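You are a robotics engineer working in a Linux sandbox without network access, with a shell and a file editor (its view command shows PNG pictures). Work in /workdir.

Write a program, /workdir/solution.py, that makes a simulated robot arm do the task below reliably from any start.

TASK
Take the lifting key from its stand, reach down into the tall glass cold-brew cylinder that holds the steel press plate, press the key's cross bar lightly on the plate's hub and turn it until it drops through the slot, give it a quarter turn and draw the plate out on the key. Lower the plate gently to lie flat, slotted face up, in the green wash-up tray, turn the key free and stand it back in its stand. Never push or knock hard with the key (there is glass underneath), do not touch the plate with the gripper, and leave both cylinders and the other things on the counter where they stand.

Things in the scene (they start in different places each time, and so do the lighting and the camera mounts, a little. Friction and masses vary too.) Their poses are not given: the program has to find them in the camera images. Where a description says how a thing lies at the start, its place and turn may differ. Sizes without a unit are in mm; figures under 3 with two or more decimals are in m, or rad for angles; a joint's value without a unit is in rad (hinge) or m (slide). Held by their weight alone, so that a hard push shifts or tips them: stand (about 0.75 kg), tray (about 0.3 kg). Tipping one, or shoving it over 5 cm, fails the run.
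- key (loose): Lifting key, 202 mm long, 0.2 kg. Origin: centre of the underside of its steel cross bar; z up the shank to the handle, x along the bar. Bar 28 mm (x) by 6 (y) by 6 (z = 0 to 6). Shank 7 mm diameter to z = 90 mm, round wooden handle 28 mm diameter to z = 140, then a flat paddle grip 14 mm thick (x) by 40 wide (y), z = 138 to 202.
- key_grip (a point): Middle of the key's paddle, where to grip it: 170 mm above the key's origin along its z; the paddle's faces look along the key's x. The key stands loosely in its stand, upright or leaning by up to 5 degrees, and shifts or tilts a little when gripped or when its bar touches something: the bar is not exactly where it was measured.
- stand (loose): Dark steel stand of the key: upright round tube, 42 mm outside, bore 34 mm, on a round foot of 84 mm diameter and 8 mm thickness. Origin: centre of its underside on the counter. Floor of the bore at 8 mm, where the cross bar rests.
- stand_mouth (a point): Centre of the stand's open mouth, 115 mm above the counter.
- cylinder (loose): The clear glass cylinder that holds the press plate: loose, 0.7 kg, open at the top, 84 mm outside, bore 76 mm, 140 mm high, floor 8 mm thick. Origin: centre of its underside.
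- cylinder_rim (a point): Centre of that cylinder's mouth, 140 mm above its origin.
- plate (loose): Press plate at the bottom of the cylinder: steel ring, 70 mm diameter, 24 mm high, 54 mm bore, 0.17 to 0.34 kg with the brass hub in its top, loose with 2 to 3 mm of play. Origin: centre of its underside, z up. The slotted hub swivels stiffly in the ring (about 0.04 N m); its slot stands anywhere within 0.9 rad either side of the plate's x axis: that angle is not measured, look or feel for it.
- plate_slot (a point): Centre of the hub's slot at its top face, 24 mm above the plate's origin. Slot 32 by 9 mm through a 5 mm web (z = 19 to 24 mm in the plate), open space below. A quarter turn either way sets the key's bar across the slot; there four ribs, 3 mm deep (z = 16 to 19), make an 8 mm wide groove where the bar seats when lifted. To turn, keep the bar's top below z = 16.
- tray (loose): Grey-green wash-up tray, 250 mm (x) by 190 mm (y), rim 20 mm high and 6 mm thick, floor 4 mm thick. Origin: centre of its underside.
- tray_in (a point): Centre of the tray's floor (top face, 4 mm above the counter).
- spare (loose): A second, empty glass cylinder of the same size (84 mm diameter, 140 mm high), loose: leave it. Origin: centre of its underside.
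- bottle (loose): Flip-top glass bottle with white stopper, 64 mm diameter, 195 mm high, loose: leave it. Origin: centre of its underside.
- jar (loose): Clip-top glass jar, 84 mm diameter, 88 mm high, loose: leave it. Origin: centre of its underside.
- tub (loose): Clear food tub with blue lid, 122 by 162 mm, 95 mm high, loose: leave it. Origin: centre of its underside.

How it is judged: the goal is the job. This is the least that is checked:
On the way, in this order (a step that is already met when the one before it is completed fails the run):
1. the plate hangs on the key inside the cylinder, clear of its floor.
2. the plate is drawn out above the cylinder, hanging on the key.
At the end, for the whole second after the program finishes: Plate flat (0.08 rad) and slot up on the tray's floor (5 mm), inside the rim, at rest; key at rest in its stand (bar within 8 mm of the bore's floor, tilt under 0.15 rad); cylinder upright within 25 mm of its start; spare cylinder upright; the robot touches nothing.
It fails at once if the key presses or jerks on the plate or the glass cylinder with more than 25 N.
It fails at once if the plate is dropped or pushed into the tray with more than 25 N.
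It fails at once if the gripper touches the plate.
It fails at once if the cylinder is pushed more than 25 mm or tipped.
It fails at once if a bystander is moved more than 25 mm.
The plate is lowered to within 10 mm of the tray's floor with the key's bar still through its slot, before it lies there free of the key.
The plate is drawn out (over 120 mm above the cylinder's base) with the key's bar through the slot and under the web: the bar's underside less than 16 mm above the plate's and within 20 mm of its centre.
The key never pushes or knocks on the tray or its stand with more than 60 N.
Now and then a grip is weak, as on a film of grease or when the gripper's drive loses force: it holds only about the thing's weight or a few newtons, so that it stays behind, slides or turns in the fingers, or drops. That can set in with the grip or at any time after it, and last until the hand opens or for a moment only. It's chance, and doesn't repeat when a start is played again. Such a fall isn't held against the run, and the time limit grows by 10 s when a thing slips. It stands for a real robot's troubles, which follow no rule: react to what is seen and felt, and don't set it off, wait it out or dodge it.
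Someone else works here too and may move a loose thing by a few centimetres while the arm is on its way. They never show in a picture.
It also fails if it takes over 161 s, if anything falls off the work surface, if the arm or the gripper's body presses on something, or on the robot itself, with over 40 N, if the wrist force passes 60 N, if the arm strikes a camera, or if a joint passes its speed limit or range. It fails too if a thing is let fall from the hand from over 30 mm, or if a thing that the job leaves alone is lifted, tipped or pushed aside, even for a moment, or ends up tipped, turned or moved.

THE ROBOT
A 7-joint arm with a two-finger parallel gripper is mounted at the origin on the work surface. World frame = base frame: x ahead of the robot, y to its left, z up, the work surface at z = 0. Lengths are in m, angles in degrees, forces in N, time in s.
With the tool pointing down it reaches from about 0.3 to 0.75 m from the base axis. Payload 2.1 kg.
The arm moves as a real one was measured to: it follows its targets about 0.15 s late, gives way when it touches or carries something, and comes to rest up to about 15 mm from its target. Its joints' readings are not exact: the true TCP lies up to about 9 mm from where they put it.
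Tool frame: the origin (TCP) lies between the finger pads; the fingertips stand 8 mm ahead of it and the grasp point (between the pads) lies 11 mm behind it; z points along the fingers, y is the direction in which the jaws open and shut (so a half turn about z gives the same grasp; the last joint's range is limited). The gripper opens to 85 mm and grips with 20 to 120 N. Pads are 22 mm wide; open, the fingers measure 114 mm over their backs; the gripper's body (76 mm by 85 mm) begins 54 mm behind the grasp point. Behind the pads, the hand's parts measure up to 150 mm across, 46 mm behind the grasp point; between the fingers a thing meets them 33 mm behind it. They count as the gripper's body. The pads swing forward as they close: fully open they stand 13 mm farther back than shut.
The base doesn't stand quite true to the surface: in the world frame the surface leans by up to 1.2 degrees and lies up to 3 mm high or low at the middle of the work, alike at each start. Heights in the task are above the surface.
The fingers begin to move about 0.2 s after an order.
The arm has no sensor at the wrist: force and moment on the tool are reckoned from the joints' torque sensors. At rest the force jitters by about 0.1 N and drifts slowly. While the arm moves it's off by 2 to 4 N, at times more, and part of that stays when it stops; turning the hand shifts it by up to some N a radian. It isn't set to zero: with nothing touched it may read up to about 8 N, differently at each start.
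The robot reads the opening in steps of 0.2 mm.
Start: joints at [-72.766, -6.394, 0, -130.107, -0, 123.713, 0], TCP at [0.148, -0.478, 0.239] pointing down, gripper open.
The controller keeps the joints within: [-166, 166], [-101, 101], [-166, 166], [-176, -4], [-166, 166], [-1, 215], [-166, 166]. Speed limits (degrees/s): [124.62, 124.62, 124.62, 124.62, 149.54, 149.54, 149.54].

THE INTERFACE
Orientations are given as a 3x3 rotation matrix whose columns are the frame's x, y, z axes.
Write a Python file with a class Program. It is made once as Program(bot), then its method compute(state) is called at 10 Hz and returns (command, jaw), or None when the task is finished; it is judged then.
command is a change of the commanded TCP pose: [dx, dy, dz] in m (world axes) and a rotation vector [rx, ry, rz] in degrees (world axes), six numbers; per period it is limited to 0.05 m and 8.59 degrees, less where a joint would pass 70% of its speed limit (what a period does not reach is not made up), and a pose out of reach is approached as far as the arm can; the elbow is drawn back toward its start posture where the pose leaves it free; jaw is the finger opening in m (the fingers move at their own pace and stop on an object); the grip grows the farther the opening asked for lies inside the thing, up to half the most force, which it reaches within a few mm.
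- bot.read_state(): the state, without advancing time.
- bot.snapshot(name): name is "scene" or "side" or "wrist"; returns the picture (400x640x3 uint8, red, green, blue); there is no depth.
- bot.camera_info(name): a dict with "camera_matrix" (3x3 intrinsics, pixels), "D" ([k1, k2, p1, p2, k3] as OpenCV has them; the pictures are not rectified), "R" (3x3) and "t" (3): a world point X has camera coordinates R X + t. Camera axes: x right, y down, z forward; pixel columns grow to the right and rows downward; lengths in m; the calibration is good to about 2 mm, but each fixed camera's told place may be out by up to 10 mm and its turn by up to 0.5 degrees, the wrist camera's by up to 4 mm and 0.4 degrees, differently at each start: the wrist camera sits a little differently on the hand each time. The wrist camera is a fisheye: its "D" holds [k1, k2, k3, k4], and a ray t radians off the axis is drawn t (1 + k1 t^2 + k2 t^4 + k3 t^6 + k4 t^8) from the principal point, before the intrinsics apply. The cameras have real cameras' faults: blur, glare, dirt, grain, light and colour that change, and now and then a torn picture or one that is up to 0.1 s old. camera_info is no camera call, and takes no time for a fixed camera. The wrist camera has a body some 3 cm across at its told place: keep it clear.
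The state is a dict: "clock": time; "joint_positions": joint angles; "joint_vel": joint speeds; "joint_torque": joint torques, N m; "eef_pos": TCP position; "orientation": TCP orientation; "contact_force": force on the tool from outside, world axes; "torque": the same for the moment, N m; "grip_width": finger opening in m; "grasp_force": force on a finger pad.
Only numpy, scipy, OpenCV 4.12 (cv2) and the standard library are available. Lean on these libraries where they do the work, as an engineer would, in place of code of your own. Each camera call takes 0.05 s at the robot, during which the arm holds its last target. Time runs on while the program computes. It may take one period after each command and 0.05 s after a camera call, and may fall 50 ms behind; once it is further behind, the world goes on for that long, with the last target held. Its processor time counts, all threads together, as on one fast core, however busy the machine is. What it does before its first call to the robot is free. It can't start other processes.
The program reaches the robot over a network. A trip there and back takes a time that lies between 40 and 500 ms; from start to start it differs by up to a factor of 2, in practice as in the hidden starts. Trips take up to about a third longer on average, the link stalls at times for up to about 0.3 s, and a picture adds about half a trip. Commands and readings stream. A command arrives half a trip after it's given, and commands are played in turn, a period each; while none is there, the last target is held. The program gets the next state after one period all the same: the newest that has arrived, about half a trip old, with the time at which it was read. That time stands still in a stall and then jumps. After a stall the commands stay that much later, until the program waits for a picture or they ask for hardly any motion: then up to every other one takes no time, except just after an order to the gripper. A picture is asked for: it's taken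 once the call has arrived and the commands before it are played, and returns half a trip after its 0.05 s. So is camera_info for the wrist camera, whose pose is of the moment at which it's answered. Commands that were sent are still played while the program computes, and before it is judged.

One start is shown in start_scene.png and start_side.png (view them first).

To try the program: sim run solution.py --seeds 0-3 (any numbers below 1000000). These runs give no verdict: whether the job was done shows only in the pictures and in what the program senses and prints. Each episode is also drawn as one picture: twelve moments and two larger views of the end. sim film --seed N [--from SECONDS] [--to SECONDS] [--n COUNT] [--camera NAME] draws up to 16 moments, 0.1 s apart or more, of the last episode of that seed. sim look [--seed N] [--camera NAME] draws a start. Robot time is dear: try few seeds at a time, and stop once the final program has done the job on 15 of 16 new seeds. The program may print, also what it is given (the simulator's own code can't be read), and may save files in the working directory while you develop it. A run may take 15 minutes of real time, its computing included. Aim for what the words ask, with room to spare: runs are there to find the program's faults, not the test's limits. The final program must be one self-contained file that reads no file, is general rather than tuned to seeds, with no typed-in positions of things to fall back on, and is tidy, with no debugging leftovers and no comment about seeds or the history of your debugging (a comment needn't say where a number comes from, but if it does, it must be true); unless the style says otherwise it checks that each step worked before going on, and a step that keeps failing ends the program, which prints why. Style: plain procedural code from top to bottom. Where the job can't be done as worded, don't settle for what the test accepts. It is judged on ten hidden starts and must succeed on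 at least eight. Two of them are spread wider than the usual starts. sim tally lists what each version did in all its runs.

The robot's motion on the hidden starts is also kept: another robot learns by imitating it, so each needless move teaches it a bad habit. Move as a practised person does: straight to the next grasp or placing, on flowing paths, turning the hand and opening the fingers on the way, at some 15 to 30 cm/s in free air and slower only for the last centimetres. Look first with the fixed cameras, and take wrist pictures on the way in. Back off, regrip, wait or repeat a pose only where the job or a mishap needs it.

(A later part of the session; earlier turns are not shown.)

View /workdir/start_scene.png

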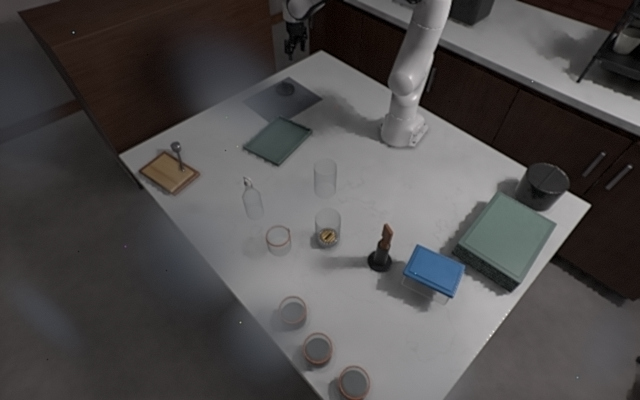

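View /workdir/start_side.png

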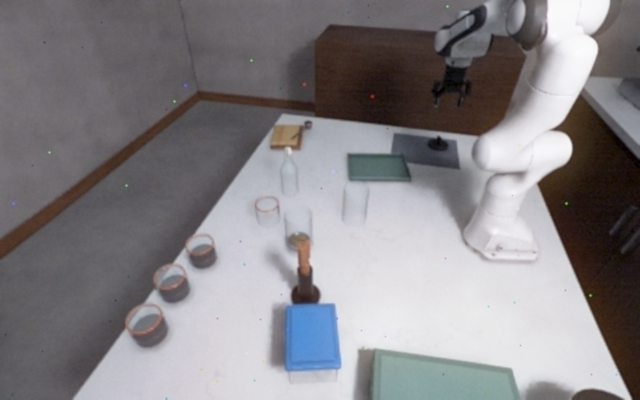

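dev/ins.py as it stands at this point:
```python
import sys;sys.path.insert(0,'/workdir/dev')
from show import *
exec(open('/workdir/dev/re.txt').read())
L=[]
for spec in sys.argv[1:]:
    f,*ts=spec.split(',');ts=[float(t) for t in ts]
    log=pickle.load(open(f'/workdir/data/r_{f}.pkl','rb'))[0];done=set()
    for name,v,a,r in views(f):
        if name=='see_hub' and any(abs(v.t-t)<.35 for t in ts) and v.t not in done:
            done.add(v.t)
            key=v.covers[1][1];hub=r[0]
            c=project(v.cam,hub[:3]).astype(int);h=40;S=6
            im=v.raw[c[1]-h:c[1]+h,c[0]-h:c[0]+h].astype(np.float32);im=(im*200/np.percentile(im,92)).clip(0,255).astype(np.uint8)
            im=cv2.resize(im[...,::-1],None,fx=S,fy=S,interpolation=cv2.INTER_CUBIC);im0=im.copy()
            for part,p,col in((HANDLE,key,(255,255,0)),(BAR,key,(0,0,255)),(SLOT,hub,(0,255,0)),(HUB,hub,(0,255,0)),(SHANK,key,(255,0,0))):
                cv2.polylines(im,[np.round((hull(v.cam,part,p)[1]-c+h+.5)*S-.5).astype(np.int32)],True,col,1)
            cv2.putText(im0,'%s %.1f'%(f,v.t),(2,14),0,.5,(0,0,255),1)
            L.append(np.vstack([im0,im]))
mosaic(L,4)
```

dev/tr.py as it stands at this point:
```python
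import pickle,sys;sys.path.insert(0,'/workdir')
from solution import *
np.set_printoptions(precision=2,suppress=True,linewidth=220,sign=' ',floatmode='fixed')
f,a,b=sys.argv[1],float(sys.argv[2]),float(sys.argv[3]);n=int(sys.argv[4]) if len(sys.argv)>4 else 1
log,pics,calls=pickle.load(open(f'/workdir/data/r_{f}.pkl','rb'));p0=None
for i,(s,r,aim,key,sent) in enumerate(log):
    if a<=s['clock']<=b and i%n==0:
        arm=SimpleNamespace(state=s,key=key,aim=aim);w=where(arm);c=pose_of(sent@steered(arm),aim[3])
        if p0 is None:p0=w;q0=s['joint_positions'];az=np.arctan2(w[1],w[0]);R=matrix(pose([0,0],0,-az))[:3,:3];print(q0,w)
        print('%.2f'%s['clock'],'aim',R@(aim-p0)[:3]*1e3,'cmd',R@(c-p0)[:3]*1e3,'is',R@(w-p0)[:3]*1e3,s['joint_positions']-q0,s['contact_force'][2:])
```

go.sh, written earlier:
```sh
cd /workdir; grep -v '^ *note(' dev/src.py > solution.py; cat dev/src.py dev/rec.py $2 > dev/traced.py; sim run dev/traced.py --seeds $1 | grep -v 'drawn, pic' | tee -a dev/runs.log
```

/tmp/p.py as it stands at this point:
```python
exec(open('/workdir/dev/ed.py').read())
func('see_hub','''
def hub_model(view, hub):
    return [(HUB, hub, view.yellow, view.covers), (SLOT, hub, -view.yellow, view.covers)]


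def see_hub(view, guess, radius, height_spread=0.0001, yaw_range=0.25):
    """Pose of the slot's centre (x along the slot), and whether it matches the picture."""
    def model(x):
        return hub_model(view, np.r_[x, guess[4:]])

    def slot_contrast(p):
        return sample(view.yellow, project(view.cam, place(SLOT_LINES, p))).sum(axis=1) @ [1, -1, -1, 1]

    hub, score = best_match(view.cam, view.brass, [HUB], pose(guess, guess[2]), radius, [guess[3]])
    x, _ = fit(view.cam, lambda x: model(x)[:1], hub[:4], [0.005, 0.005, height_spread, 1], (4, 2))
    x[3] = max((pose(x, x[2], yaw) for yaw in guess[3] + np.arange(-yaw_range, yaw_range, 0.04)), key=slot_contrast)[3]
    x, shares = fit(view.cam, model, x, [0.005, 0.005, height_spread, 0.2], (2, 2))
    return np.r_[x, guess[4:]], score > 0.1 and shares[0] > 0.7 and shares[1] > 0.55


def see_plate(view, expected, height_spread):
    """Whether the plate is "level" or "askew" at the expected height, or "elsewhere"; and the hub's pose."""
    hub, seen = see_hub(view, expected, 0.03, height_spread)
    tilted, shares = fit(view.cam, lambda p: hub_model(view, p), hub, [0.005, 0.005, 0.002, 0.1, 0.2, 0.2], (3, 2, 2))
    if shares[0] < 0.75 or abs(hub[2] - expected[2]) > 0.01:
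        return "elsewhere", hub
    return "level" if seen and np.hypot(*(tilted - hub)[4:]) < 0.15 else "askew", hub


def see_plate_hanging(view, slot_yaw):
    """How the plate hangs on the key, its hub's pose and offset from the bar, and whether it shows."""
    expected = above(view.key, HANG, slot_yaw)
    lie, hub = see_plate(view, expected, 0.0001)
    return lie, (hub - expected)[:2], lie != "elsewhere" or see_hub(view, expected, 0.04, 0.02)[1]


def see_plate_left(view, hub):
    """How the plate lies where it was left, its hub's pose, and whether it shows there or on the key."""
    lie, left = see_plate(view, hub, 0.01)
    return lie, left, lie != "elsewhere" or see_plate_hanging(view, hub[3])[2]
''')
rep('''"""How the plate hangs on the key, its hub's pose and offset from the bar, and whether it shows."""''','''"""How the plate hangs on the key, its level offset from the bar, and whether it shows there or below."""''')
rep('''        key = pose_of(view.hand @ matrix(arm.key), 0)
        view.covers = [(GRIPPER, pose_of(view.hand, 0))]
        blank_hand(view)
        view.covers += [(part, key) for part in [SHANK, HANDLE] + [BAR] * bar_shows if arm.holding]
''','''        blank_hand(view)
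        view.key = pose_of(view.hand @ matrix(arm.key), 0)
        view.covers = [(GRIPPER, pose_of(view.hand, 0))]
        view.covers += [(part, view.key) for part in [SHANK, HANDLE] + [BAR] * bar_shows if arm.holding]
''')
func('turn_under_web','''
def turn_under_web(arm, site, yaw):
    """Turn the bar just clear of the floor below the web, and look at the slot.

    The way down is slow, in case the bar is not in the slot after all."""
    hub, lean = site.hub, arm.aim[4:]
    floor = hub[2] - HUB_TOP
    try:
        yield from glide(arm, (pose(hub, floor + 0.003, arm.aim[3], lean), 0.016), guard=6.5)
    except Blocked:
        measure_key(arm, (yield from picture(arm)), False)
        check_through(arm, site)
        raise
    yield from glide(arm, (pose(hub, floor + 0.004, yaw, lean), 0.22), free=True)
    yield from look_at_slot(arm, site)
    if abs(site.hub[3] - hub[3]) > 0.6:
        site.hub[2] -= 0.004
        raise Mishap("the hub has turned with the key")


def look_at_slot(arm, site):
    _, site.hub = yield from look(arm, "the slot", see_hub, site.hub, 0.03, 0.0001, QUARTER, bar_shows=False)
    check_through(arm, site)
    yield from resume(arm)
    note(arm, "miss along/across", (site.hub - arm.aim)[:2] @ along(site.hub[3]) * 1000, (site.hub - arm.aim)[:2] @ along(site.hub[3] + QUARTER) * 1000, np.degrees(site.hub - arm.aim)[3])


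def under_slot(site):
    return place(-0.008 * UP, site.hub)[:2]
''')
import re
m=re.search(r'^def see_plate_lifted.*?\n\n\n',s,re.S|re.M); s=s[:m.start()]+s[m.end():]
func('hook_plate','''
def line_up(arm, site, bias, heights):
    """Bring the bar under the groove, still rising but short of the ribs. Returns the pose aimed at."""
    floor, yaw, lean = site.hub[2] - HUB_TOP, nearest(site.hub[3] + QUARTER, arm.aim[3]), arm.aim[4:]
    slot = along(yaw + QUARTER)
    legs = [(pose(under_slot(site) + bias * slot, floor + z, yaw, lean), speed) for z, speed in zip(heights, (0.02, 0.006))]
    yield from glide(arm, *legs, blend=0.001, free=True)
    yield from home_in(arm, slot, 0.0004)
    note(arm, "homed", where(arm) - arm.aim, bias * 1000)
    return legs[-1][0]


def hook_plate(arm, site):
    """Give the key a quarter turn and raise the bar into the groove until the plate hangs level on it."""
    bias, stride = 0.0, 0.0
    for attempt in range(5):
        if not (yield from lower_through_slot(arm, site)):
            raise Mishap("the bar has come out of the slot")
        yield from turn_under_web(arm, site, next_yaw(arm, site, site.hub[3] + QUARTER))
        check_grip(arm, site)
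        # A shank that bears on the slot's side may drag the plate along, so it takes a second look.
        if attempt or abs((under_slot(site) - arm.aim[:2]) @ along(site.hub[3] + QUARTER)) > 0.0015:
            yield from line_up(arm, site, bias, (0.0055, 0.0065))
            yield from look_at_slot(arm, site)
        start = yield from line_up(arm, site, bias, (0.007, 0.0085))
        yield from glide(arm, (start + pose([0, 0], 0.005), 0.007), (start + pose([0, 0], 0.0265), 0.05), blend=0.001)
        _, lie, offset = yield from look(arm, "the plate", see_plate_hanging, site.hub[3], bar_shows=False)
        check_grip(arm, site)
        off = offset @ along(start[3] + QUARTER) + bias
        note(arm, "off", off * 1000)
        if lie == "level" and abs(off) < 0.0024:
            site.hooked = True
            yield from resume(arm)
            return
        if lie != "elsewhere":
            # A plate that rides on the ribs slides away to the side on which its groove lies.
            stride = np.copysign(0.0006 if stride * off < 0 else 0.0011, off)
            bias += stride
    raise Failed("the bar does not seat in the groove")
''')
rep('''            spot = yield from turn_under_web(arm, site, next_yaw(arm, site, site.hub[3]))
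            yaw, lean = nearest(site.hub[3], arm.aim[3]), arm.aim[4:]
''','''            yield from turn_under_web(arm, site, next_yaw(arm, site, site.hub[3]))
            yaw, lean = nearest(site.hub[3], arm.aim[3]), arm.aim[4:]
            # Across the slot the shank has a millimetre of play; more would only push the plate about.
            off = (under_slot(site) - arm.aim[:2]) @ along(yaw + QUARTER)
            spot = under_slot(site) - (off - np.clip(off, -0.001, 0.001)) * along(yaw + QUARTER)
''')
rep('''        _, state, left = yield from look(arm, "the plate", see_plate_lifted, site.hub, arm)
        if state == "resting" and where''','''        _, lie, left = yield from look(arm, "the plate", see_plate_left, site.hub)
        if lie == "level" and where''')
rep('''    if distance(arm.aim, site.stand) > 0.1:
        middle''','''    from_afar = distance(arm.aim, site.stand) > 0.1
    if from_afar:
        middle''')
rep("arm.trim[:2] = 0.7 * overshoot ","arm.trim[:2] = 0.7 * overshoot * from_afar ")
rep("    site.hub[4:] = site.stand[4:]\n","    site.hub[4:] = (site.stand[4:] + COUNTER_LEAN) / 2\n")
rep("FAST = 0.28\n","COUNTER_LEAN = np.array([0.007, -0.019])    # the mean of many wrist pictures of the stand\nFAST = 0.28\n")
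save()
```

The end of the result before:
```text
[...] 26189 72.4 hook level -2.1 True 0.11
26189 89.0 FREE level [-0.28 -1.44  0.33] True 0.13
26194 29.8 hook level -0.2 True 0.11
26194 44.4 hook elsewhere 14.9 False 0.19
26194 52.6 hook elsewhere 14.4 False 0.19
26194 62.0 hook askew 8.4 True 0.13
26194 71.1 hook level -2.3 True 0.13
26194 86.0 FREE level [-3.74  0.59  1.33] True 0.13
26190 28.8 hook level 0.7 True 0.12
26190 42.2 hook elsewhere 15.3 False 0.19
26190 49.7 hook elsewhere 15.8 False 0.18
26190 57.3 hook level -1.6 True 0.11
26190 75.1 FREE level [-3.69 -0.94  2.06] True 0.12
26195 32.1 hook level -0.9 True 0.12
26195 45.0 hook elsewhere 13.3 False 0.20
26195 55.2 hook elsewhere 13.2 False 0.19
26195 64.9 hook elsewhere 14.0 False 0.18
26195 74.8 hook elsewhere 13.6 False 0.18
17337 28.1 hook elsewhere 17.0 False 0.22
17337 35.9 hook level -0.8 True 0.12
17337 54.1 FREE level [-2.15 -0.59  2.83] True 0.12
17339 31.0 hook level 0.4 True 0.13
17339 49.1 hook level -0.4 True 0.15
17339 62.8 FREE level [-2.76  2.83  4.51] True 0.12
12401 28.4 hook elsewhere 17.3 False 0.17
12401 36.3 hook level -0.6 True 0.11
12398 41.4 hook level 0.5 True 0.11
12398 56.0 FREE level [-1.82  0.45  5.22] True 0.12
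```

```bash
cd /workdir && export OMP_NUM_THREADS=1; for p in 17337 12401; do grep -A22 "r_$p" dev/runs.log | cut -c1-170; done; python3 dev/ins.py 17337,28.1 12401,28.4 26195,45 32577,45.3
```

View /workdir/pics/x.png

```text
    /workdir/data/r_17337.pkl
    SCENARIO wrist_turned 2 0 4 0.0142
    7.7 the key in its stand [609.3 122.3   2.9   0.   -1.3 -18.5] [ 608.9  118.9   10.9 2767.   -20.5  -18.4] True err [  6.6   3.9  -3.2  -5.1  18.2 -17.3]
    10.8 grip [-4.2  1.3  0.4 -1.5 -3.9 22.5] 0.013 58.396
    14.2 in hand [  1.    6.6  -1.4   0.   10.7 -12.1] 0.946
    14.2 the hub [  560.    237.9    30.  -1020.4    -1.3   -18.5] True err [-3.2 12.3 -0.7 -5.5 -6.9  4.7]
    16.9 bar [-1.   0.5  0.   0.   3.3  6.7] 0.929
    16.9 the hub [  559.1   240.1    30.9 -1046.1    -1.3   -18.5] True err [-1.9 -2.4 -1.6  1.3 -8.1 -0.7]
    18.8 feel [-0.7  0.1  7.1 -1.7  1.5 -1. ] 5.15
    inject at 18.75
    20.1 dropped True [  0.5   0.4   3.5 188.5  -2.3  -5.4] 0.064 0.003
    24.2 the slot [  559.9   235.7    33.5 -1021.4    -1.3   -18.5] True err [ -0.6  -2.   -0.2   1.6 -19.8  -3.1]
    24.4 miss along/across 2.698 0.688 91.083
    25.6 homed [ 0.7  0.8 -1.  -4.7 -0.  -0.6]
    28.1 the plate askew [  568.2   222.4    53.  -1173.2   -20.6   -17.7] True err [-0.4  0.8 -2.5 -1.3  8.6  4.7]
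    28.2 in key frame [ 0.  16.8 10.6  0.   0.   0. ]
    31.7 the slot [  563.7   236.3    33.5 -1045.     -1.3   -18.5] True err [ 2.8  1.5  2.4 -2.2 14.   1.5]
    31.9 miss along/across 1.256 0.343 88.775
    33.4 homed [ 0.1 -0.4 -1.4  5.1 -2.9  4.8]
    35.9 the plate seated [  563.7   237.2    52.8 -1083.4   -18.3   -11.4] True err [-0.2  0.2 -2.7 -1.4 -3.2  9.4]
    36.0 in key frame [-0.5 -0.9 11.   0.   0.   0. ]
    41.5 the tray [ 389.1 -370.6    1.5 2908.7    0.     0. ] True err [ -5.6  -0.4   1.9  -8.  -14.7 -13.4]
    41.5 hanging [  -0.2    2.5   11.  1542.4    0.     0. ]
    /workdir/data/r_12401.pkl
    SCENARIO lay_plate 1 1 8 0.0155
    7.8 the key in its stand [609.7 123.    1.2   0.   -0.  -19.1] [ 609.   120.3    9.2 2763.2  -15.2  -17.5] True err [  6.7   3.8  -3.2  -5.4  18.1 -17.7]
    10.7 grip [-4.1  1.1  0.5 -1.5 -4.  22.5] 0.013 58.374
    14.0 in hand [ 0.9  6.4 -1.5  0.  11.6 -8.8] 0.85
    14.0 the hub [  559.9   238.1    29.8 -1024.4    -0.    -19.1] True err [-3.  11.7 -0.7 -5.4 -7.3  4.5]
    16.8 bar [-0.5  0.7  0.   0.   4.9  3.3] 1.0
    16.8 the hub [  559.2   240.     30.9 -1045.2    -0.    -19.1] True err [-1.3 -2.6 -1.6  1.7 -8.4 -0.8]
    18.7 feel [-0.4  0.3  5.6 -0.7  2.1 -2. ] 3.18
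    20.4 dropped True [  0.5  -1.4   2.3 101.2  -4.2  -4.6] 0.111 0.001
    24.5 the slot [  560.2   235.4    32.  -1015.5    -0.    -19.1] True err [ -0.6  -1.6  -0.2   2.3 -18.4  -2.9]
    24.7 miss along/across 3.453 0.016 91.196
    25.9 homed [ 0.7  0.8 -1.2 -4.5 -0.4  0.4]
    28.4 the plate askew [  568.9   222.     51.8 -1073.7   -17.1   -18.7] True err [-0.2  0.9 -2.2 -0.9  9.6  4.1]
    28.5 in key frame [-0.1 17.  10.6  0.   0.   0. ]
    32.1 the slot [  562.2   235.1    32.  -1073.6    -0.    -19.1] True err [ 2.4  1.6  2.6 -1.6 14.5  1.7]
    32.2 miss along/across 1.45 -1.183 86.762
    33.8 homed [ 0.7  0.4 -0.9  4.  -0.3  0.4]
    36.3 the plate seated [  561.6   235.6    49.9 -1079.5   -14.3   -13.6] True err [ 0.2  0.5 -4.1 -3.  -2.   7.5]
    36.4 in key frame [ 0.8 -0.9 11.   0.   0.   0. ]
    inject at 36.5917
    At 38.2 s: the key has left the fingers.
    44.0 the key in its stand [552.  232.8   1.4   0.   76.  -20.2] [557.3 239.6   9.4 -78.5 142.1 -68.7] False err [-0.3 -0.6 -2.6 -4.  -1.8 -3.8]
```

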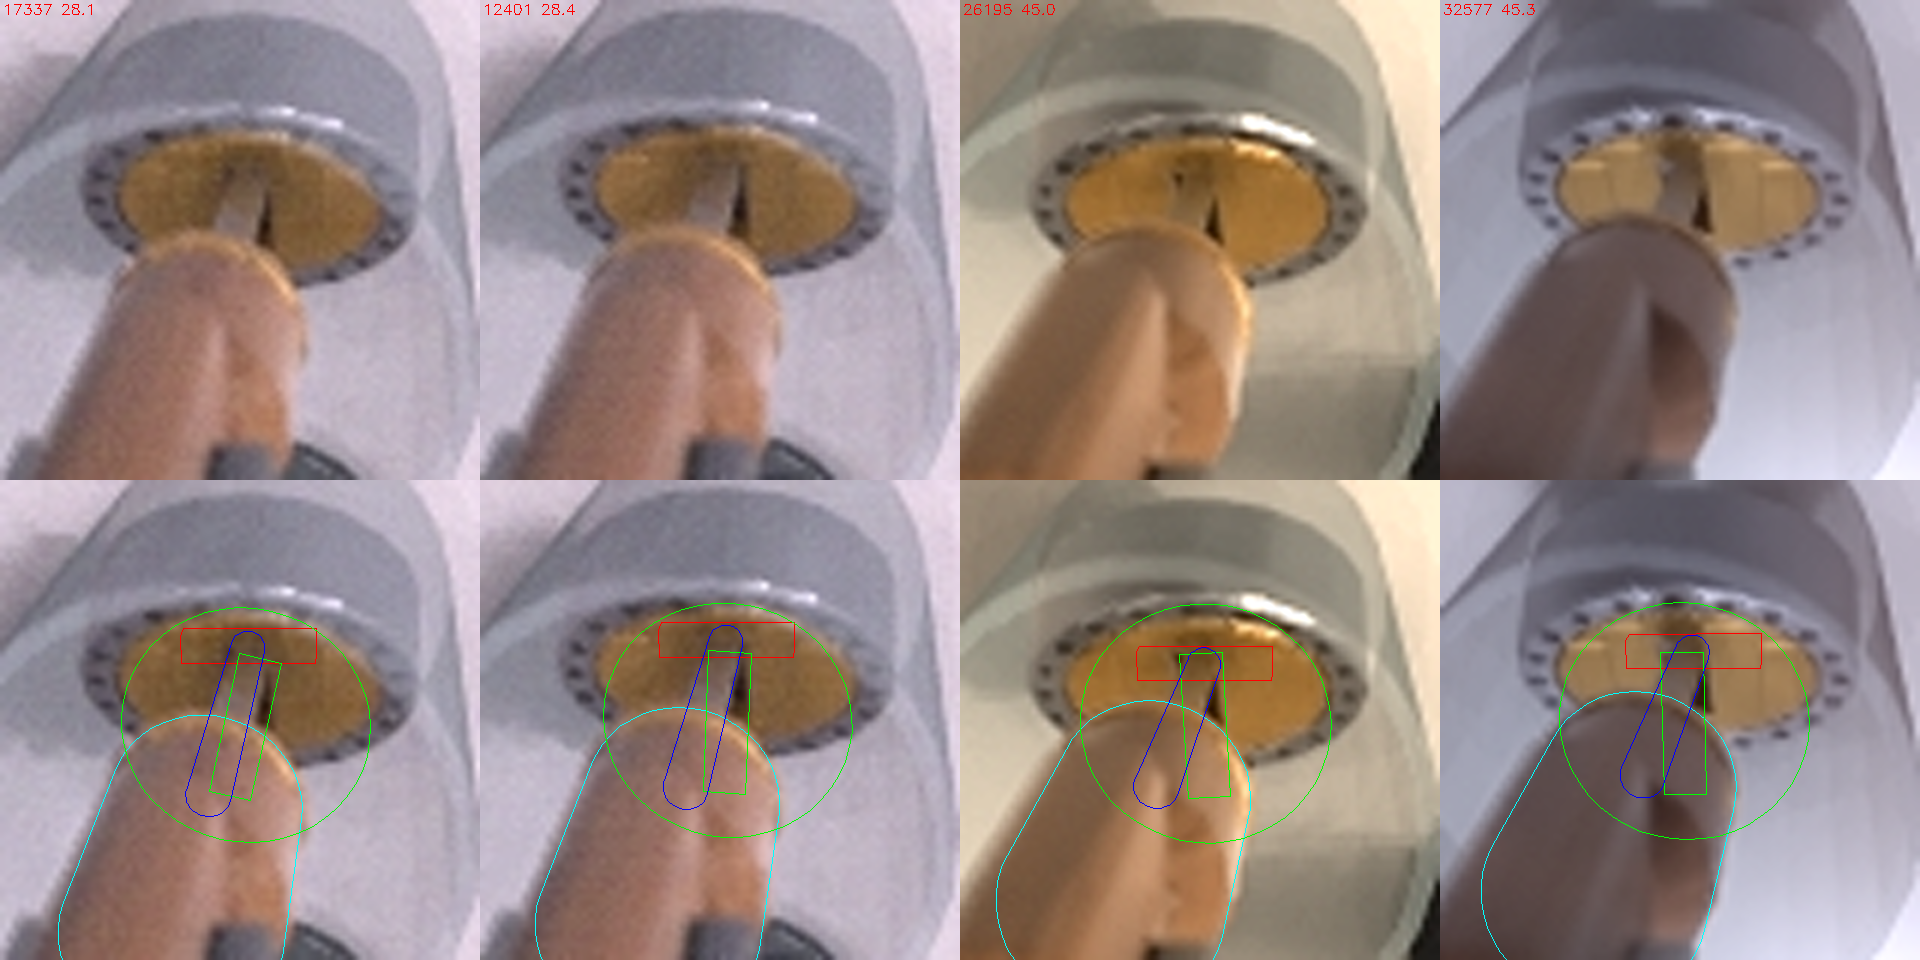

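```bash
cd /workdir && export OMP_NUM_THREADS=1; python3 dev/tr.py 12401 24.4 28 1 | cut -c1-170; grep -E "miss along|homed| off |in key frame" dev/runs.log | tail -150 | cut -c1-100 | awk '$1<40' | tail -75
```

```text
[  31.03   14.06   -5.96 -113.69   -2.20  128.75   86.01] [ 0.56  0.24  0.01 -2.61 -0.03 -0.02]
24.66 aim [ 0.17 -0.85  0.66] cmd [-0.28  4.23  5.29] is [ 0.00  0.00  0.00] [ 0.00  0.00  0.00  0.00  0.00  0.00  0.00] [-3.11]
24.76 aim [ 0.38 -1.94  1.52] cmd [-0.88  3.34  8.40] is [-0.00 -0.00  0.00] [-0.00 -0.00 -0.00  0.00  0.00 -0.00  0.00] [-3.18]
24.86 aim [ 0.59 -3.03  2.39] cmd [-0.67  2.26  9.27] is [-0.01  0.00  0.00] [-0.00 -0.00  0.00  0.00  0.00 -0.00  0.01] [-3.11]
24.95 aim [ 0.66 -3.39  3.09] cmd [-0.60  1.89  9.97] is [-0.00  0.00  0.00] [-0.00 -0.00  0.00  0.00  0.00 -0.00  0.01] [-2.92]
25.00 aim [ 0.68 -3.47  3.60] cmd [-0.58  1.82 10.48] is [-0.00  0.00  0.00] [-0.00 -0.00  0.00 -0.00  0.00 -0.00  0.01] [-3.05]
25.15 aim [ 0.68 -3.47  4.17] cmd [-0.58  1.82 11.05] is [-0.00 -0.01  0.00] [-0.00 -0.00 -0.00  0.00  0.00 -0.00  0.01] [-3.23]
25.24 aim [ 0.68 -3.47  4.71] cmd [-0.58  1.82 11.59] is [-0.01 -0.01 -0.00] [-0.00 -0.00 -0.00 -0.00  0.00 -0.00  0.01] [-3.11]
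25.35 aim [ 0.68 -3.47  4.71] cmd [-0.58  1.82 11.59] is [ 0.25  0.01  0.23] [-0.00 -0.00 -0.00  0.03  0.00 -0.01  0.01] [-3.65]
25.45 aim [ 0.68 -3.47  4.71] cmd [-0.74  1.46 11.59] is [ 0.99  0.00  0.98] [-0.00 -0.00 -0.00  0.14  0.00 -0.07 -0.20] [-4.26]
25.56 aim [ 0.68 -3.47  4.71] cmd [-0.88  1.13 11.59] is [ 1.18 -0.76  1.77] [-0.08 -0.00 -0.00  0.28 -0.00 -0.24 -0.60] [-4.21]
25.62 aim [ 0.68 -3.47  4.71] cmd [-1.00  0.84 11.67] is [ 1.30 -1.52  2.16] [-0.15  0.00 -0.00  0.34  0.00 -0.31 -0.82] [-4.35]
25.75 aim [ 0.68 -3.47  4.71] cmd [-1.14  1.02 11.70] is [ 1.56 -2.93  2.90] [-0.28 -0.00 -0.00  0.46  0.00 -0.45 -1.15] [-4.51]
25.85 aim [ 0.68 -3.47  4.71] cmd [-1.27  1.20 11.79] is [ 1.63 -3.17  3.23] [-0.30 -0.00  0.00  0.52  0.00 -0.52 -1.23] [-4.33]
25.95 aim [ 0.68 -3.47  5.29] cmd [-1.37  1.25 12.38] is [ 1.67 -2.99  3.52] [-0.32 -0.00  0.03  0.57  0.00 -0.59 -1.24] [-4.09]
26.06 aim [ 0.68 -3.47  5.96] cmd [-1.48  1.17 13.05] is [ 1.79 -2.67  3.85] [-0.42 -0.00  0.15  0.63 -0.00 -0.65 -1.24] [-4.00]
26.11 aim [ 0.68 -3.47  6.64] cmd [-1.62  0.96 13.72] is [ 1.82 -2.58  3.92] [-0.48 -0.00  0.21  0.65  0.00 -0.67 -1.24] [-3.98]
26.23 aim [ 0.68 -3.47  7.31] cmd [-1.74  0.72 14.40] is [ 1.80 -2.62  3.90] [-0.66 -0.00  0.37  0.65  0.00 -0.68 -1.27] [-4.18]
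26.32 aim [ 0.68 -3.47  7.98] cmd [-1.86  0.51 15.07] is [ 1.78 -2.76  3.86] [-0.79  0.00  0.48  0.65  0.00 -0.68 -1.31] [-3.99]
26.44 aim [ 0.68 -3.47  8.65] cmd [-1.99  0.49 15.74] is [ 1.80 -2.93  3.83] [-0.98 -0.00  0.64  0.66  0.00 -0.68 -1.42] [-3.86]
26.56 aim [ 0.68 -3.47  9.33] cmd [-2.12  0.46 16.42] is [ 1.79 -2.71  3.80] [-1.14 -0.00  0.80  0.66  0.00 -0.68 -1.47] [-3.81]
26.65 aim [ 0.68 -3.47 10.50] cmd [-2.24  0.31 17.59] is [ 1.78 -2.31  3.83] [-1.24 -0.01  0.93  0.66 -0.00 -0.68 -1.48] [-3.48]
26.76 aim [ 0.68 -3.47 14.77] cmd [-2.34  0.05 21.86] is [ 1.72 -1.91  4.13] [-1.35 -0.05  1.07  0.66  0.00 -0.71 -1.48] [-3.85]
26.85 aim [ 0.68 -3.47 19.57] cmd [-2.44 -0.25 26.67] is [ 1.70 -1.76  4.73] [-1.45 -0.11  1.17  0.66  0.00 -0.76 -1.48] [-3.59]
26.96 aim [ 0.68 -3.47 24.38] cmd [-2.55 -0.51 31.48] is [ 1.68 -1.78  5.63] [-1.58 -0.21  1.28  0.66  0.00 -0.83 -1.49] [-3.83]
27.05 aim [ 0.68 -3.47 29.13] cmd [-2.66 -0.72 36.24] is [ 1.68 -1.89  6.38] [-1.69 -0.30  1.37  0.66  0.00 -0.89 -1.53] [-4.51]
27.15 aim [ 0.68 -3.47 31.21] cmd [-2.73 -0.85 38.31] is [ 1.55 -1.95  6.45] [-1.81 -0.31  1.48  0.66  0.00 -0.92 -1.57] [-5.53]
27.22 aim [ 0.68 -3.47 31.21] cmd [-2.73 -0.85 38.31] is [ 1.54 -1.91  6.44] [-1.89 -0.31  1.55  0.66  0.00 -0.92 -1.59] [-5.36]
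27.33 aim [ 0.68 -3.47 31.21] cmd [-2.73 -0.85 38.31] is [ 1.51 -1.83  6.49] [-2.00 -0.32  1.66  0.66  0.00 -0.93 -1.61] [-5.94]
27.46 aim [ 0.68 -3.47 31.21] cmd [-2.73 -0.85 38.31] is [ 1.32 -1.70  7.24] [-2.11 -0.38  1.77  0.70  0.00 -1.05 -1.61] [-6.26]
27.55 aim [ 0.66 -3.46 29.48] cmd [ 7.17 -0.64 29.38] is [ 1.40 -1.76  9.79] [-2.19 -0.55  1.84  0.88  0.00 -1.40 -1.62] [-6.66]
    27.9 miss along/across 0.745 0.032 -88.253
    31.4 homed [-1.8 -0.7  1.2  1.4 -0.1 -4.3]
    33.8 in key frame [-2.  -0.8 11.   0.   0.   0. ]
    24.5 miss along/across 3.087 1.086 90.019
    26.4 homed [ 0.5  0.7 -0.1 -3.7  2.2  0.8]
    28.9 in key frame [ 0.8  0.5 11.   0.   0.   0. ]
    37.8 miss along/across -2.214 0.293 84.85
    39.8 homed [  0.5   0.5  -1.1 -17.9  -1.1   3.5]
    25.5 miss along/across 5.013 -1.242 94.038
    27.4 homed [ 1.2  0.2 -0.9 -1.5  0.9 -5. ]
    29.9 in key frame [ 0.3 -0.3 11.   0.   0.   0. ]
    39.3 miss along/across -2.79 2.077 89.807
    27.8 miss along/across -3.95 1.425 86.284
    29.7 homed [ 0.5 -1.1  0.9 -2.8  1.8 -6.1]
    32.2 in key frame [-1.6 -1.2 11.   0.   0.   0. ]
    26.9 miss along/across 0.284 -0.028 -89.145
    29.0 homed [ 0.2  0.4  0.2  0.5  0.3 -3.5] 0.0
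    31.4 off 0.488
    39.2 miss along/across 3.128 -1.432 -85.971
    26.8 miss along/across -3.489 1.19 87.151
    30.6 homed [-1.7 -0.7  1.5 -3.4  3.3 -9.6] 0.0
    33.3 off -1.52
    25.0 miss along/across 3.619 1.06 92.007
    27.9 homed [ 0.9  0.2  1.   3.   1.1 -3.7] 0.0
    30.4 off -0.972
    39.3 miss along/across -19.961 1.617 89.971
    26.2 miss along/across 0.584 0.295 90.25
    28.1 homed [ 0.6 -0.2  0.3 -1.1  3.  -5.2] 0.0
    30.7 off 0.602
    39.6 miss along/across -10.175 2.361 89.257
    26.7 miss along/across 5.486 0.797 88.771
    29.5 homed [ 0.3  0.4  0.6  0.  -0.9  0.6] 0.0
    37.8 miss along/across -3.116 0.264 -1.827
    39.5 homed [ 1.2 -1.1  1.5  1.5 -2.5  3.2]
    25.9 miss along/across 0.261 -0.235 90.692
    27.9 homed [ 0.2  0.4  0.6 -0.1  2.9 -4.4] 0.0
    30.4 off 0.7
    26.2 miss along/across 1.492 -0.575 92.548
    27.8 homed [ 0.9  0.8 -1.3 -1.9  0.6 -5.1] 0.0
    30.4 off -0.711
    27.4 miss along/across -0.791 0.986 91.5
    30.7 homed [ 0.5  1.3  0.4 -0.7 19.2  1.4] 0.0
    33.3 off 0.108
```

```bash
cd /workdir && cat > /tmp/p.py <<'EOF'
exec(open('/workdir/dev/ed.py').read())
func('see_plate','''
def see_plate(view, expected, height_spread):
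    """Whether the plate shows level at the expected height, and its hub's pose."""
    hub, seen = see_hub(view, expected, 0.03, height_spread)
    tilted, _ = fit(view.cam, lambda p: hub_model(view, p), hub, [0.005, 0.005, 0.002, 0.1, 0.2, 0.2], (3, 2, 2))
    return seen and abs(hub[2] - expected[2]) < 0.01 and np.hypot(*(tilted - hub)[4:]) < 0.15, hub
''')
func('see_plate_hanging','''
def see_plate_hanging(view, slot_yaw):
    """Whether the plate hangs level on the key, and its offset from the bar. Any picture gives an answer."""
    expected = above(view.key, HANG, slot_yaw)
    level, hub = see_plate(view, expected, 0.0001)
    return level, (hub - expected)[:2], True
''')
func('see_plate_left','''
def see_plate_left(view, hub):
    """Whether the plate still lies where it was left, and its hub's pose. Any picture gives an answer."""
    return *see_plate(view, hub, 0.01), True
''')
rep('_, lie, offset = yield','_, level, offset = yield')
rep('if lie == "level" and abs(off)','if level and abs(off)')
rep('''        if lie != "elsewhere":
            # A plate that rides on the ribs slides away to the side on which its groove lies.
            stride = np.copysign(0.0006 if stride * off < 0 else 0.0011, off)
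            bias += stride
''','''        # A plate that rides on the ribs slides away to the side on which its groove lies.
        stride = np.copysign(0.0005 if stride * off < 0 else 0.0009, off)
        bias += stride
''')
rep('_, lie, left = yield','_, lying, left = yield')
rep('if lie == "level" and where','if lying and where')
save()
EOF
python3 /tmp/p.py; bash dev/go.sh 14,18,22,23 dev/inj2.py | cut -c1-190
```

```text
seed 14: ran (72.07 s, 2.42 s of it while the program computed)
  peaks (forces smoothed over 0.04 s; joint_speed as a share of its limit): {'wrist_N': 8.75, 'joint_speed': 0.41}
  printed:
    /workdir/data/r_13122.pkl
    7.7 the key in its stand [609.1 121.8   3.1   0.   -3.8 -16.8] [ 608.2  118.6   11.1 2766.9  -21.3  -15.3] True err [  6.2   3.8  -3.1  -4.5  18.  -16.1]
    10.5 grip [-3.8  0.9  0.3 -1.7 -4.5 20.8] 0.013 58.887
    13.9 in hand [  0.7   6.8  -0.9   0.   16.6 -10.1] 0.949
    13.9 the hub [  560.    238.     29.5 -1017.5     1.6   -17.9] True err [-2.9 11.8 -0.3 -4.5 -8.1  3.9]
    16.9 bar [-0.6  0.5  0.   0.   3.5  3.9] 0.929
    16.9 the hub [  559.4   239.9    30.9 -1042.      1.6   -17.9] True err [-1.5 -2.9 -1.5  2.2 -9.1 -1.3]
    18.8 feel [-0.7  0.   7.7 -1.2  1.6 -0.9] 5.253
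    20.2 dropped True [ -2.4  -1.2   2.7 183.3  -7.1   4.5] -0.384 0.003
    24.2 the slot [  561.5   236.2    34.  -1040.2     1.6   -17.9] True err [  0.4  -0.9  -0.1   0.6 -15.5  -3.8]
    24.4 miss along/across 3.234 1.068 89.868
    26.1 homed [ 0.5  0.7  0.1 -4.   1.9  0.7] 0.0
    28.6 the plate False [ 0.01 -0.02] True err [-1.   0.4 -2.2 -0.7  9.4  7.1]
    28.8 off 17.746
    32.3 the slot [  563.4   236.1    34.  -1076.3     1.6   -17.9] True err [ 2.4  1.5  2.2 -1.  13.7  4.1]
    32.5 miss along/across 1.166 -1.256 87.99
    33.9 homed [-0.1 -0.3 -1.1  4.1 -0.8  1.5] 0.9
    35.1 the slot [  563.4   236.     34.  -1068.1     1.6   -17.9] True err [ 0.9  0.4 -0.1 -2.3  0.4 -0.2]
    35.3 miss along/across -0.919 -1.161 90.596
    36.5 homed [ 0.7  0.8 -1.4 -3.2  0.7  1.5] 0.9
    38.9 the plate True [-0.  0.] True err [ 0.   0.  -2.1  0.8 -1.7  7.4]
    39.0 off -0.181
    44.5 the tray [ 388.6 -371.     2.  2905.5    0.     0. ] True err [ -5.5   0.3   1.1  14.9 -12.2 -10.7]
    44.6 hanging [  -1.8    1.3   11.  1572.6    0.     0. ]
    47.4 feel [ 2.  -2.7  1.3  0.2 -1.   5.4] 6.336
    48.3 feel [ 2.2 -2.7  5.2 -1.   0.4  3.8] 10.958
    52.1 the slot [  386.4  -367.5    22.2 -1072.6     1.6   -17.9] True err [ 0.1  0.4  0.  -1.6  9.9  6.5]
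    52.3 miss along/across -7.238 -1.127 -1.182
    55.1 homed [ 0.7 -0.7  0.5 -1.8  0.7 -0.7]
    57.4 bar [ 0.   0.6  0.   0.   3.8 -0.2] 1.0
    57.4 the plate True [  385.2  -367.8    22.5 -1085.1     1.6   -17.9] True err [-0.4  2.3  1.7 -1.   0.5 -4.5]
    62.5 bar [-0.1 -1.1  0.   0.  -7.6  0.4] 0.893
    62.5 the stand [611.2 122.1   3.4   0.   12.9 -24.6] True err [-8.4  4.4 -3.9 -5.5 15.2  0.5]
    64.9 mouth True [-1.3  0.3  2.1 -1.6  1.9  7.8] -1.369
    67.4 floor True [ 0.7  0.6  4.5  6.  -2.8  4.8] -0.425
    70.3 the key in its stand [610.4 122.2   3.    0.   13.5 -19.2] [609.9 124.9  11.  199.4  48.8  -9.7] True err [ 3.9 -2.6  4.5  1.  -9.1 -3.8]
    Done.
seed 18: ran (69.65 s, 2.41 s of it while the program computed)
  peaks (forces smoothed over 0.04 s; joint_speed as a share of its limit): {'wrist_N': 11.37, 'joint_speed': 0.41}; upsets: ['tray was moved 35 mm at 44.2 s']
  printed:
    /workdir/data/r_13120.pkl
    8.0 the key in its stand [488.5 394.9   1.1   0.  -30.4   5.3] [491.2 396.6   9.1 357.9 -16.2 -18.3] True err [-0.5  0.9 -1.5 -2.2  9.7  8. ]
    11.3 grip [ -0.4  -0.1  -1.5 -20.7  -0.1   1.7] 0.013 58.624
    At 12.6 s: the key has left the fingers.
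    16.8 the key in its stand [488.  396.6   3.8   0.   -4.7  -7.3] [490.4 395.5  11.8 355.2  -8.9 -32.3] True err [ 2.8  1.5 -1.9 -2.2 -1.2  2.7]
    19.2 grip [ -4.6   6.   -1.4 -10.4  25.4  14.3] 0.013 58.311
    22.6 in hand [  0.2  -1.2   0.8   0.  -14.3  -3.4] 0.965
    22.6 the hub [ 458.2  209.4   32.1 1534.6    1.2  -13.1] True err [-3.2 -3.8 -0.4 -1.2 -0.7  8.2]
    26.1 bar [ 0.1 -0.2  0.   0.  -1.6 -0.5] 0.931
    26.1 the hub [  460.7   209.8    34.3 -1645.5     1.2   -13.1] True err [  1.1  -0.2  -1.7   4.8 -11.8  -2.2]
    28.0 feel [-0.5  1.6  2.7 -5.9  3.3  0.3] 3.285
    29.4 dropped True [ -1.6  -0.4   2.3 169.    1.4   4.3] -0.129 -0.002
    33.4 the slot [  460.4   204.1    32.6 -1577.6     1.2   -13.1] True err [ 0.7 -0.1 -0.7 -0.5 -2.4 15.1]
    33.6 miss along/across 5.567 -1.406 94.22
    35.7 homed [ 0.  -0.4 -0.3  3.8  1.8 -6.6] 0.0
    38.1 the plate True [-0.  0.] True err [ 0.1 -1.7 -0.5  2.1 -1.1 -6. ]
    38.2 off -0.079
    43.0 the tray [ 588.3 -270.3    0.6 2887.4    0.     0. ] True err [ -8.2  -0.8  -1.5   9.9 -15.7  -0.6]
    43.2 hanging [  -1.5    0.7   11.  1513.8    0.     0. ]
    45.8 feel [ 2.7  1.5  8.9 -1.8 10.1  0.6] 12.395
    49.7 the slot [  591.4  -265.8    28.5 -1660.4     1.2   -13.1] True err [ 1.6 -0.1 -0.5 -1.6 20.6 -1.6]
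    49.8 miss along/across -3.046 -1.376 -2.085
    52.9 homed [  0.6  -0.9   0.3  -0.6 -14.9   5.4]
    55.1 bar [ 0.1 -0.2  0.   0.  -1.3 -0.9] 0.897
    55.1 the plate True [  590.2  -265.9    31.4 -1667.      1.2   -13.1] True err [ -3.7   0.1   1.6  -4.1 -19.7   4.9]
    60.5 bar [ 0.5  0.3  0.   0.   1.8 -3.1] 0.897
    60.5 the stand [493.9 395.4   3.5   0.    5.7 -24.9] True err [-8.1  1.3 -4.6 -3.7  0.7  6.2]
    62.6 mouth True [  1.   -3.9   3.8   1.  -14.3  -5.5] 0.702
    65.0 floor True [ -0.3  -0.1   6.1  -2.9 -12.9  -3.6] -1.677
    67.9 the key in its stand [491.4 396.8   4.1   0.    2.6 -20.9] [493.  396.3  12.1 637.1  -4.7 -51.5] True err [ 3.8  1.6  5.6  3.7 -1.  -4. ]
    Done.
seed 22: ran (98.56 s, 3.27 s of it while the program computed)
  peaks (forces smoothed over 0.04 s; joint_speed as a share of its limit): {'wrist_N': 8.47, 'joint_speed': 0.45}
  printed:
    /workdir/data/r_13119.pkl
    7.3 the key in its stand [591.6 416.9   1.    0.    3.6 -34.6] [ 587.2  413.6    9.  2385.   -25.7   -2.2] True err [ 1.3 -2.9 -1.6 -1.8 -1.5  3.2]
    10.1 grip [-0.4 -0.3 -1.6 -7.9  0.7  0.8] 0.013 58.164
    14.0 in hand [-2.   7.8  2.1  0.  27.8  7.9] 0.902
    14.0 the hub [ 583.8   22.4   27.5 -640.9    5.3  -26.8] True err [-2.   4.6  2.  10.1 -7.4  0.2]
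    16.6 bar [-0.8  0.2  0.   0.   1.   5.2] 1.0
    16.6 the hub [ 585.6   22.8   30.5 -648.4    5.3  -26.8] True err [-0.8  1.3 -2.2 -0.9  2.6  3.9]
    18.6 feel [ 0.4  0.1  3.6  2.4  0.6 -0.6] 6.736
    19.9 dropped True [ -1.6   0.7   2.4 131.2   1.9   3.4] 1.284 -0.001
    23.8 the slot [ 586.2   20.1   29.6 -598.4    5.3  -26.8] True err [-0.4 -0.6  0.5 -0.7 -0.6  5.6]
    24.0 miss along/across 1.984 -1.486 93.079
    25.9 homed [ 1.1  1.  -0.5 -3.2  2.2 -3.9] 0.0
    28.0 the plate True [ 0. -0.] True err [-2.4  1.2 -0.7 -2.6  7.8 -2. ]
    At 28.4 s: the key moves in the fingers.
    Taking a fresh grip at the stand.
    33.6 the slot [ 583.8   23.1   29.6 -609.     5.3  -26.8] True err [  1.2   3.1   1.2 -14.3  18.4  -8. ]
    33.8 miss along/across -2.894 -2.089 0.181
    35.6 homed [ 0.9 -0.3  1.3  1.8 -0.3  6.2]
    37.6 bar [-0.2 -0.4  0.   0.  -2.6  1.3] 0.964
    37.6 the plate True [ 582.4   22.2   30.8 -544.9    5.3  -26.8] True err [-1.9 -1.3  0.9  3.2 -6.5  6.3]
    42.0 bar [ 0.9  1.   0.   0.   6.8 -6.1] 0.929
    42.0 the stand [592.3 417.9   2.9   0.    5.8 -28.9] True err [ -2.2  -0.5  -2.6 -21.8   0.4   4.8]
    44.2 mouth True [ -0.5   0.3   5.    2.1 -10.5  -6.4] -0.296
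    46.6 floor True [-2.   2.6  5.3 -2.7 -5.7 -0.7] 1.8
    49.0 the key in its stand [593.1 416.6   4.    0.    6.  -28.1] [593.9 415.2  12.  589.7  -5.7 -38.5] True err [ 2.7 -1.2  5.3  8.6 -6.8 -9.8]
    51.4 grip [-3.8 -1.1 -3.2 -6.7  8.4 11.3] 0.013 58.512
    55.2 in hand [  1.4   4.    2.5   0.  -14.   -2.2] 0.952
    55.2 the hub [ 581.1   22.6   27.3 -591.5    6.5  -23.5] True err [-11.2   1.4  -0.6  10.7 -10.3   4.9]
    57.9 bar [-0.1  1.1  0.   0.   7.2  0.4] 1.0
    57.9 the hub [ 581.8   23.6   30.6 -614.6    6.5  -23.5] True err [ 0.3  0.8 -1.4  2.9 -2.7 -0.8]
    59.6 feel [ 0.3 -0.   5.1  2.1  0.4 -0.4] 6.488
    61.0 dropped True [ -2.1   0.9   1.5 136.4   1.3   5.8] 0.543 0.001
    64.8 the slot [ 583.7   22.    31.2 -583.3    6.5  -23.5] True err [ 0.2 -0.9  0.2 -1.6 -0.9  5.2]
    65.0 miss along/across 1.748 0.562 92.062
    66.9 homed [ 0.9  0.9 -0.1 -0.6  2.  -3.3] 0.0
    69.2 the plate True [ 0. -0.] True err [-1.   0.9 -0.2 -2.2  7.4 -3.7]
    69.2 off 0.511
    73.5 the tray [ 373.4 -236.1   -0.8  -46.7    0.     0. ] True err [ -5.5   1.7  -0.8  19.3  -3.4 -13. ]
    73.6 hanging [  -0.    -0.2   11.  1588.4    0.     0. ]
    76.2 feel [ 2.8 -1.6  2.6  0.  -0.6  5.6] 5.193
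    77.0 feel [ 2.9 -1.7  6.4 -0.  -1.1  4.8] 12.443
    80.6 the slot [ 372.4 -234.4   20.6 -594.5    6.5  -23.5] True err [ 1.5  2.2  1.3 -7.5 15.2  7.6]
    80.8 miss along/across -5.139 -1.951 -2.223
    82.5 homed [-0.1 -1.8 -0.1  4.8 -5.4  2.9]
    84.5 bar [ 0.  -0.1  0.   0.  -0.9 -0.1] 0.931
    84.5 the plate True [ 371.4 -234.9   20.7 -578.4    6.5  -23.5] True err [-0.5 -0.1  1.7 -1.  -9.8  4.4]
    89.8 bar [ 0.5  1.   0.   0.   7.  -3.6] 0.828
    89.8 the stand [592.6 415.9   5.4   0.    6.5 -30.5] True err [ -5.    0.9  -3.1 -11.   -2.5  -0.3]
    92.1 mouth True [-2.3  0.3  4.9 -1.3  0.9 -0.2] -1.633
    94.4 floor True [-2.4  2.6  5.9 -2.3  3.8  9.1] -0.293
    96.9 the key in its stand [591.7 416.4   5.1   0.   13.5 -22.2] [595.8 411.3  13.1 606.4 -36.3 -59.2] True err [ 1.9  0.5  4.7 23.6 -0.9 -2.9]
    Done.
seed 23: ran (113.99 s, 3.3 s of it while the program computed)
  peaks (forces smoothed over 0.04 s; joint_speed as a share of its limit): {'wrist_N': 9.97, 'joint_speed': 0.52}; upsets: ['tray was moved 27 mm at 9.7 s']
  printed:
    /workdir/data/r_13121.pkl
    7.1 the key in its stand [529.4 -50.3   0.2   0.    7.9  -8.5] [528.4 -52.4   8.2  -1.1  -7.9  -1.6] True err [-0.2  3.1 -2.9 -8.6 16.  -0.5]
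    10.3 grip [ 0.9  2.2  0.1 -3.8  0.6  4.5] 0.013 58.189
    14.5 in hand [-0.5  0.8 -0.3  0.  -1.9  1.3] 0.903
    14.5 the hub [  507.2   237.     33.3 -1508.4     7.5   -13.8] True err [ -3.8   6.9  -0.9 -17.5  -5.4 -11.4]
    17.7 bar [-0.4  0.3  0.   0.   1.9  2.5] 0.929
    17.7 the hub [  509.4   234.     35.7 -1536.6     7.5   -13.8] True err [-0.5 -0.7 -0.4  0.7 -6.2 13.1]
    19.6 feel [ 0.6  0.7  2.4 -1.   1.3 -0. ] 1.266
    20.5 feel [ 0.8  0.6  6.2 -0.4 -0.1 -1.3] 5.275
    22.0 dropped True [ -1.7  -2.2   2.4 156.2  -5.8   3.9] -0.809 -0.002
    26.1 the slot [  510.2   230.6    33.4 -1492.7     7.5   -13.8] True err [  1.3  -1.3  -0.1   2.6 -17.3   3.5]
    26.3 miss along/across 2.112 -1.176 92.328
    28.2 homed [ 0.9  0.4 -0.3  1.6  2.2 -3.2] 0.0
    30.7 the plate True [ 0. -0.] True err [-2.1 -0.4 -1.   0.5  3.1  1.1]
    At 30.8 s: the key moves in the fingers.
    Taking a fresh grip at the stand.
    36.7 the slot [  511.2   232.9    33.4 -1528.6     7.5   -13.8] True err [ 2.   2.   0.3 -4.3 11.3 -5.1]
    36.9 miss along/across -0.286 -0.942 -1.822
    38.0 homed [ 1.2 -0.3 -1.4  5.9  0.4 -1.6]
    40.2 bar [ 0.   0.1  0.   0.   0.6 -0.2] 0.893
    40.2 the plate True [  511.    232.9    35.7 -1545.      7.5   -13.8] True err [ 0.5 -0.5  3.4  4.8 -4.1 -0. ]
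    44.7 bar [ 0.2 -0.4  0.   0.  -2.6 -1. ] 1.0
    44.7 the stand [530.3 -54.7   0.5   0.    8.2 -11.1] True err [-2.6  0.5 -1.2 -3.7  4.1 -7.7]
    47.5 mouth False [  1.8  -4.2   6.7   8.3 -21.8   8. ] 11.222
    At 47.5 s: the bar has met the stand's rim.
    Taking a fresh grip at the stand.
    50.3 bar [ 0.   0.   0.   0.   0.3 -0.1] 1.0
    50.3 the stand [529.8 -53.    0.2   0.   12.5 -11.2] True err [  1.3   1.6   0.  -19.1 -13.1   8.9]
    52.6 mouth True [-2.  -0.2  3.8 -1.8 -2.2  4.2] 1.753
    55.0 floor True [ 0.6  0.9  5.7  1.9 -2.3  2.1] -0.473
    57.8 the key in its stand [530.2 -53.7   1.8   0.    1.4  -9.2] [ 528.8  -62.5    9.8 3044.7  -74.7   -4.8] True err [ 3.4 -1.5  4.4  3.7 -2.8 -1.5]
    60.5 grip [ 0.1  7.9 -5.3 -1.1 27.  -3.3] 0.013 58.73
    64.5 in hand [  0.9  -1.6   4.7   0.  -13.7  -5.5] 0.916
    64.5 the hub [  509.4   234.2    33.5 -1539.7     4.2   -14.1] True err [  1.8   5.9  -2.  -15.6   0.3  -8. ]
    67.6 bar [-0.4  0.2  0.   0.   1.2  2.8] 0.966
    67.6 the hub [  510.9   233.8    35.4 -1583.3     4.2   -14.1] True err [-1.6 -1.2 -0.3 -0.1 -7.4 13.2]
    69.5 feel [ 0.9  0.7  3.7 -1.1 -0.3  2.7] 6.785
    71.2 dropped True [  0.2  -1.6   2.7 137.4  -6.2   3.8] 1.975 -0.001
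    75.4 the slot [  511.2   230.1    34.6 -1510.      4.2   -14.1] True err [  1.3  -1.4  -0.5   3.5 -21.4   6.1]
    75.6 miss along/across 2.296 -1.384 94.421
    79.5 homed [ 0.2  0.4  0.3  1.2  5.1 -2.3] 0.0
    81.9 the plate True [0. 0.] True err [-2.4 -0.9 -1.4 -1.1  5.7  0. ]
    82.1 off -0.358
    87.1 the tray [ 556.9 -261.8    2.6 2807.3    0.     0. ] True err [ -7.1  -2.2  -1.2  15.6 -15.1  -4.1]
    87.3 hanging [  -0.2    0.5   11.  1548.9    0.     0. ]
    89.9 feel [3.5 1.  7.2 1.9 4.1 3.4] 6.185
    93.8 the slot [  559.7  -258.8    28.8 -1550.9     4.2   -14.1] True err [ 1.  -0.4 -1.  -5.1 28.2 -2.2]
    94.1 miss along/across -2.373 -1.686 -1.671
    97.6 homed [  0.2  -1.3   0.2   0.3 -10.4   3.7]
    99.8 bar [ 0.1 -0.1  0.   0.  -0.5 -0.5] 0.897
    99.8 the plate True [  559.1  -259.     29.6 -1572.      4.2   -14.1] True err [ -3.4  -0.    1.5   2.1 -17.    3.2]
    104.2 bar [ 0.1 -0.4  0.   0.  -2.4 -1. ] 1.0
    104.2 the stand [530.3 -56.9   1.9   0.   11.6 -13.9] True err [-4.6  0.4 -3.1 -5.  -8.7  1.9]
    106.7 mouth True [-0.2  4.1  2.1 -6.2 17.5 -1. ] 2.413
    109.1 floor True [ 0.5  0.5  6.9 -3.2 23.2  1.8] 3.284
    112.1 the key in its stand [530.1 -57.6   1.    0.    1.7  -7.8] [ 529.   -66.3    9.  3039.7  -73.1   -2.6] True err [ 2.9 -1.8  3.3 27.  -2.4 -0.1]
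    Done.
4 run
```

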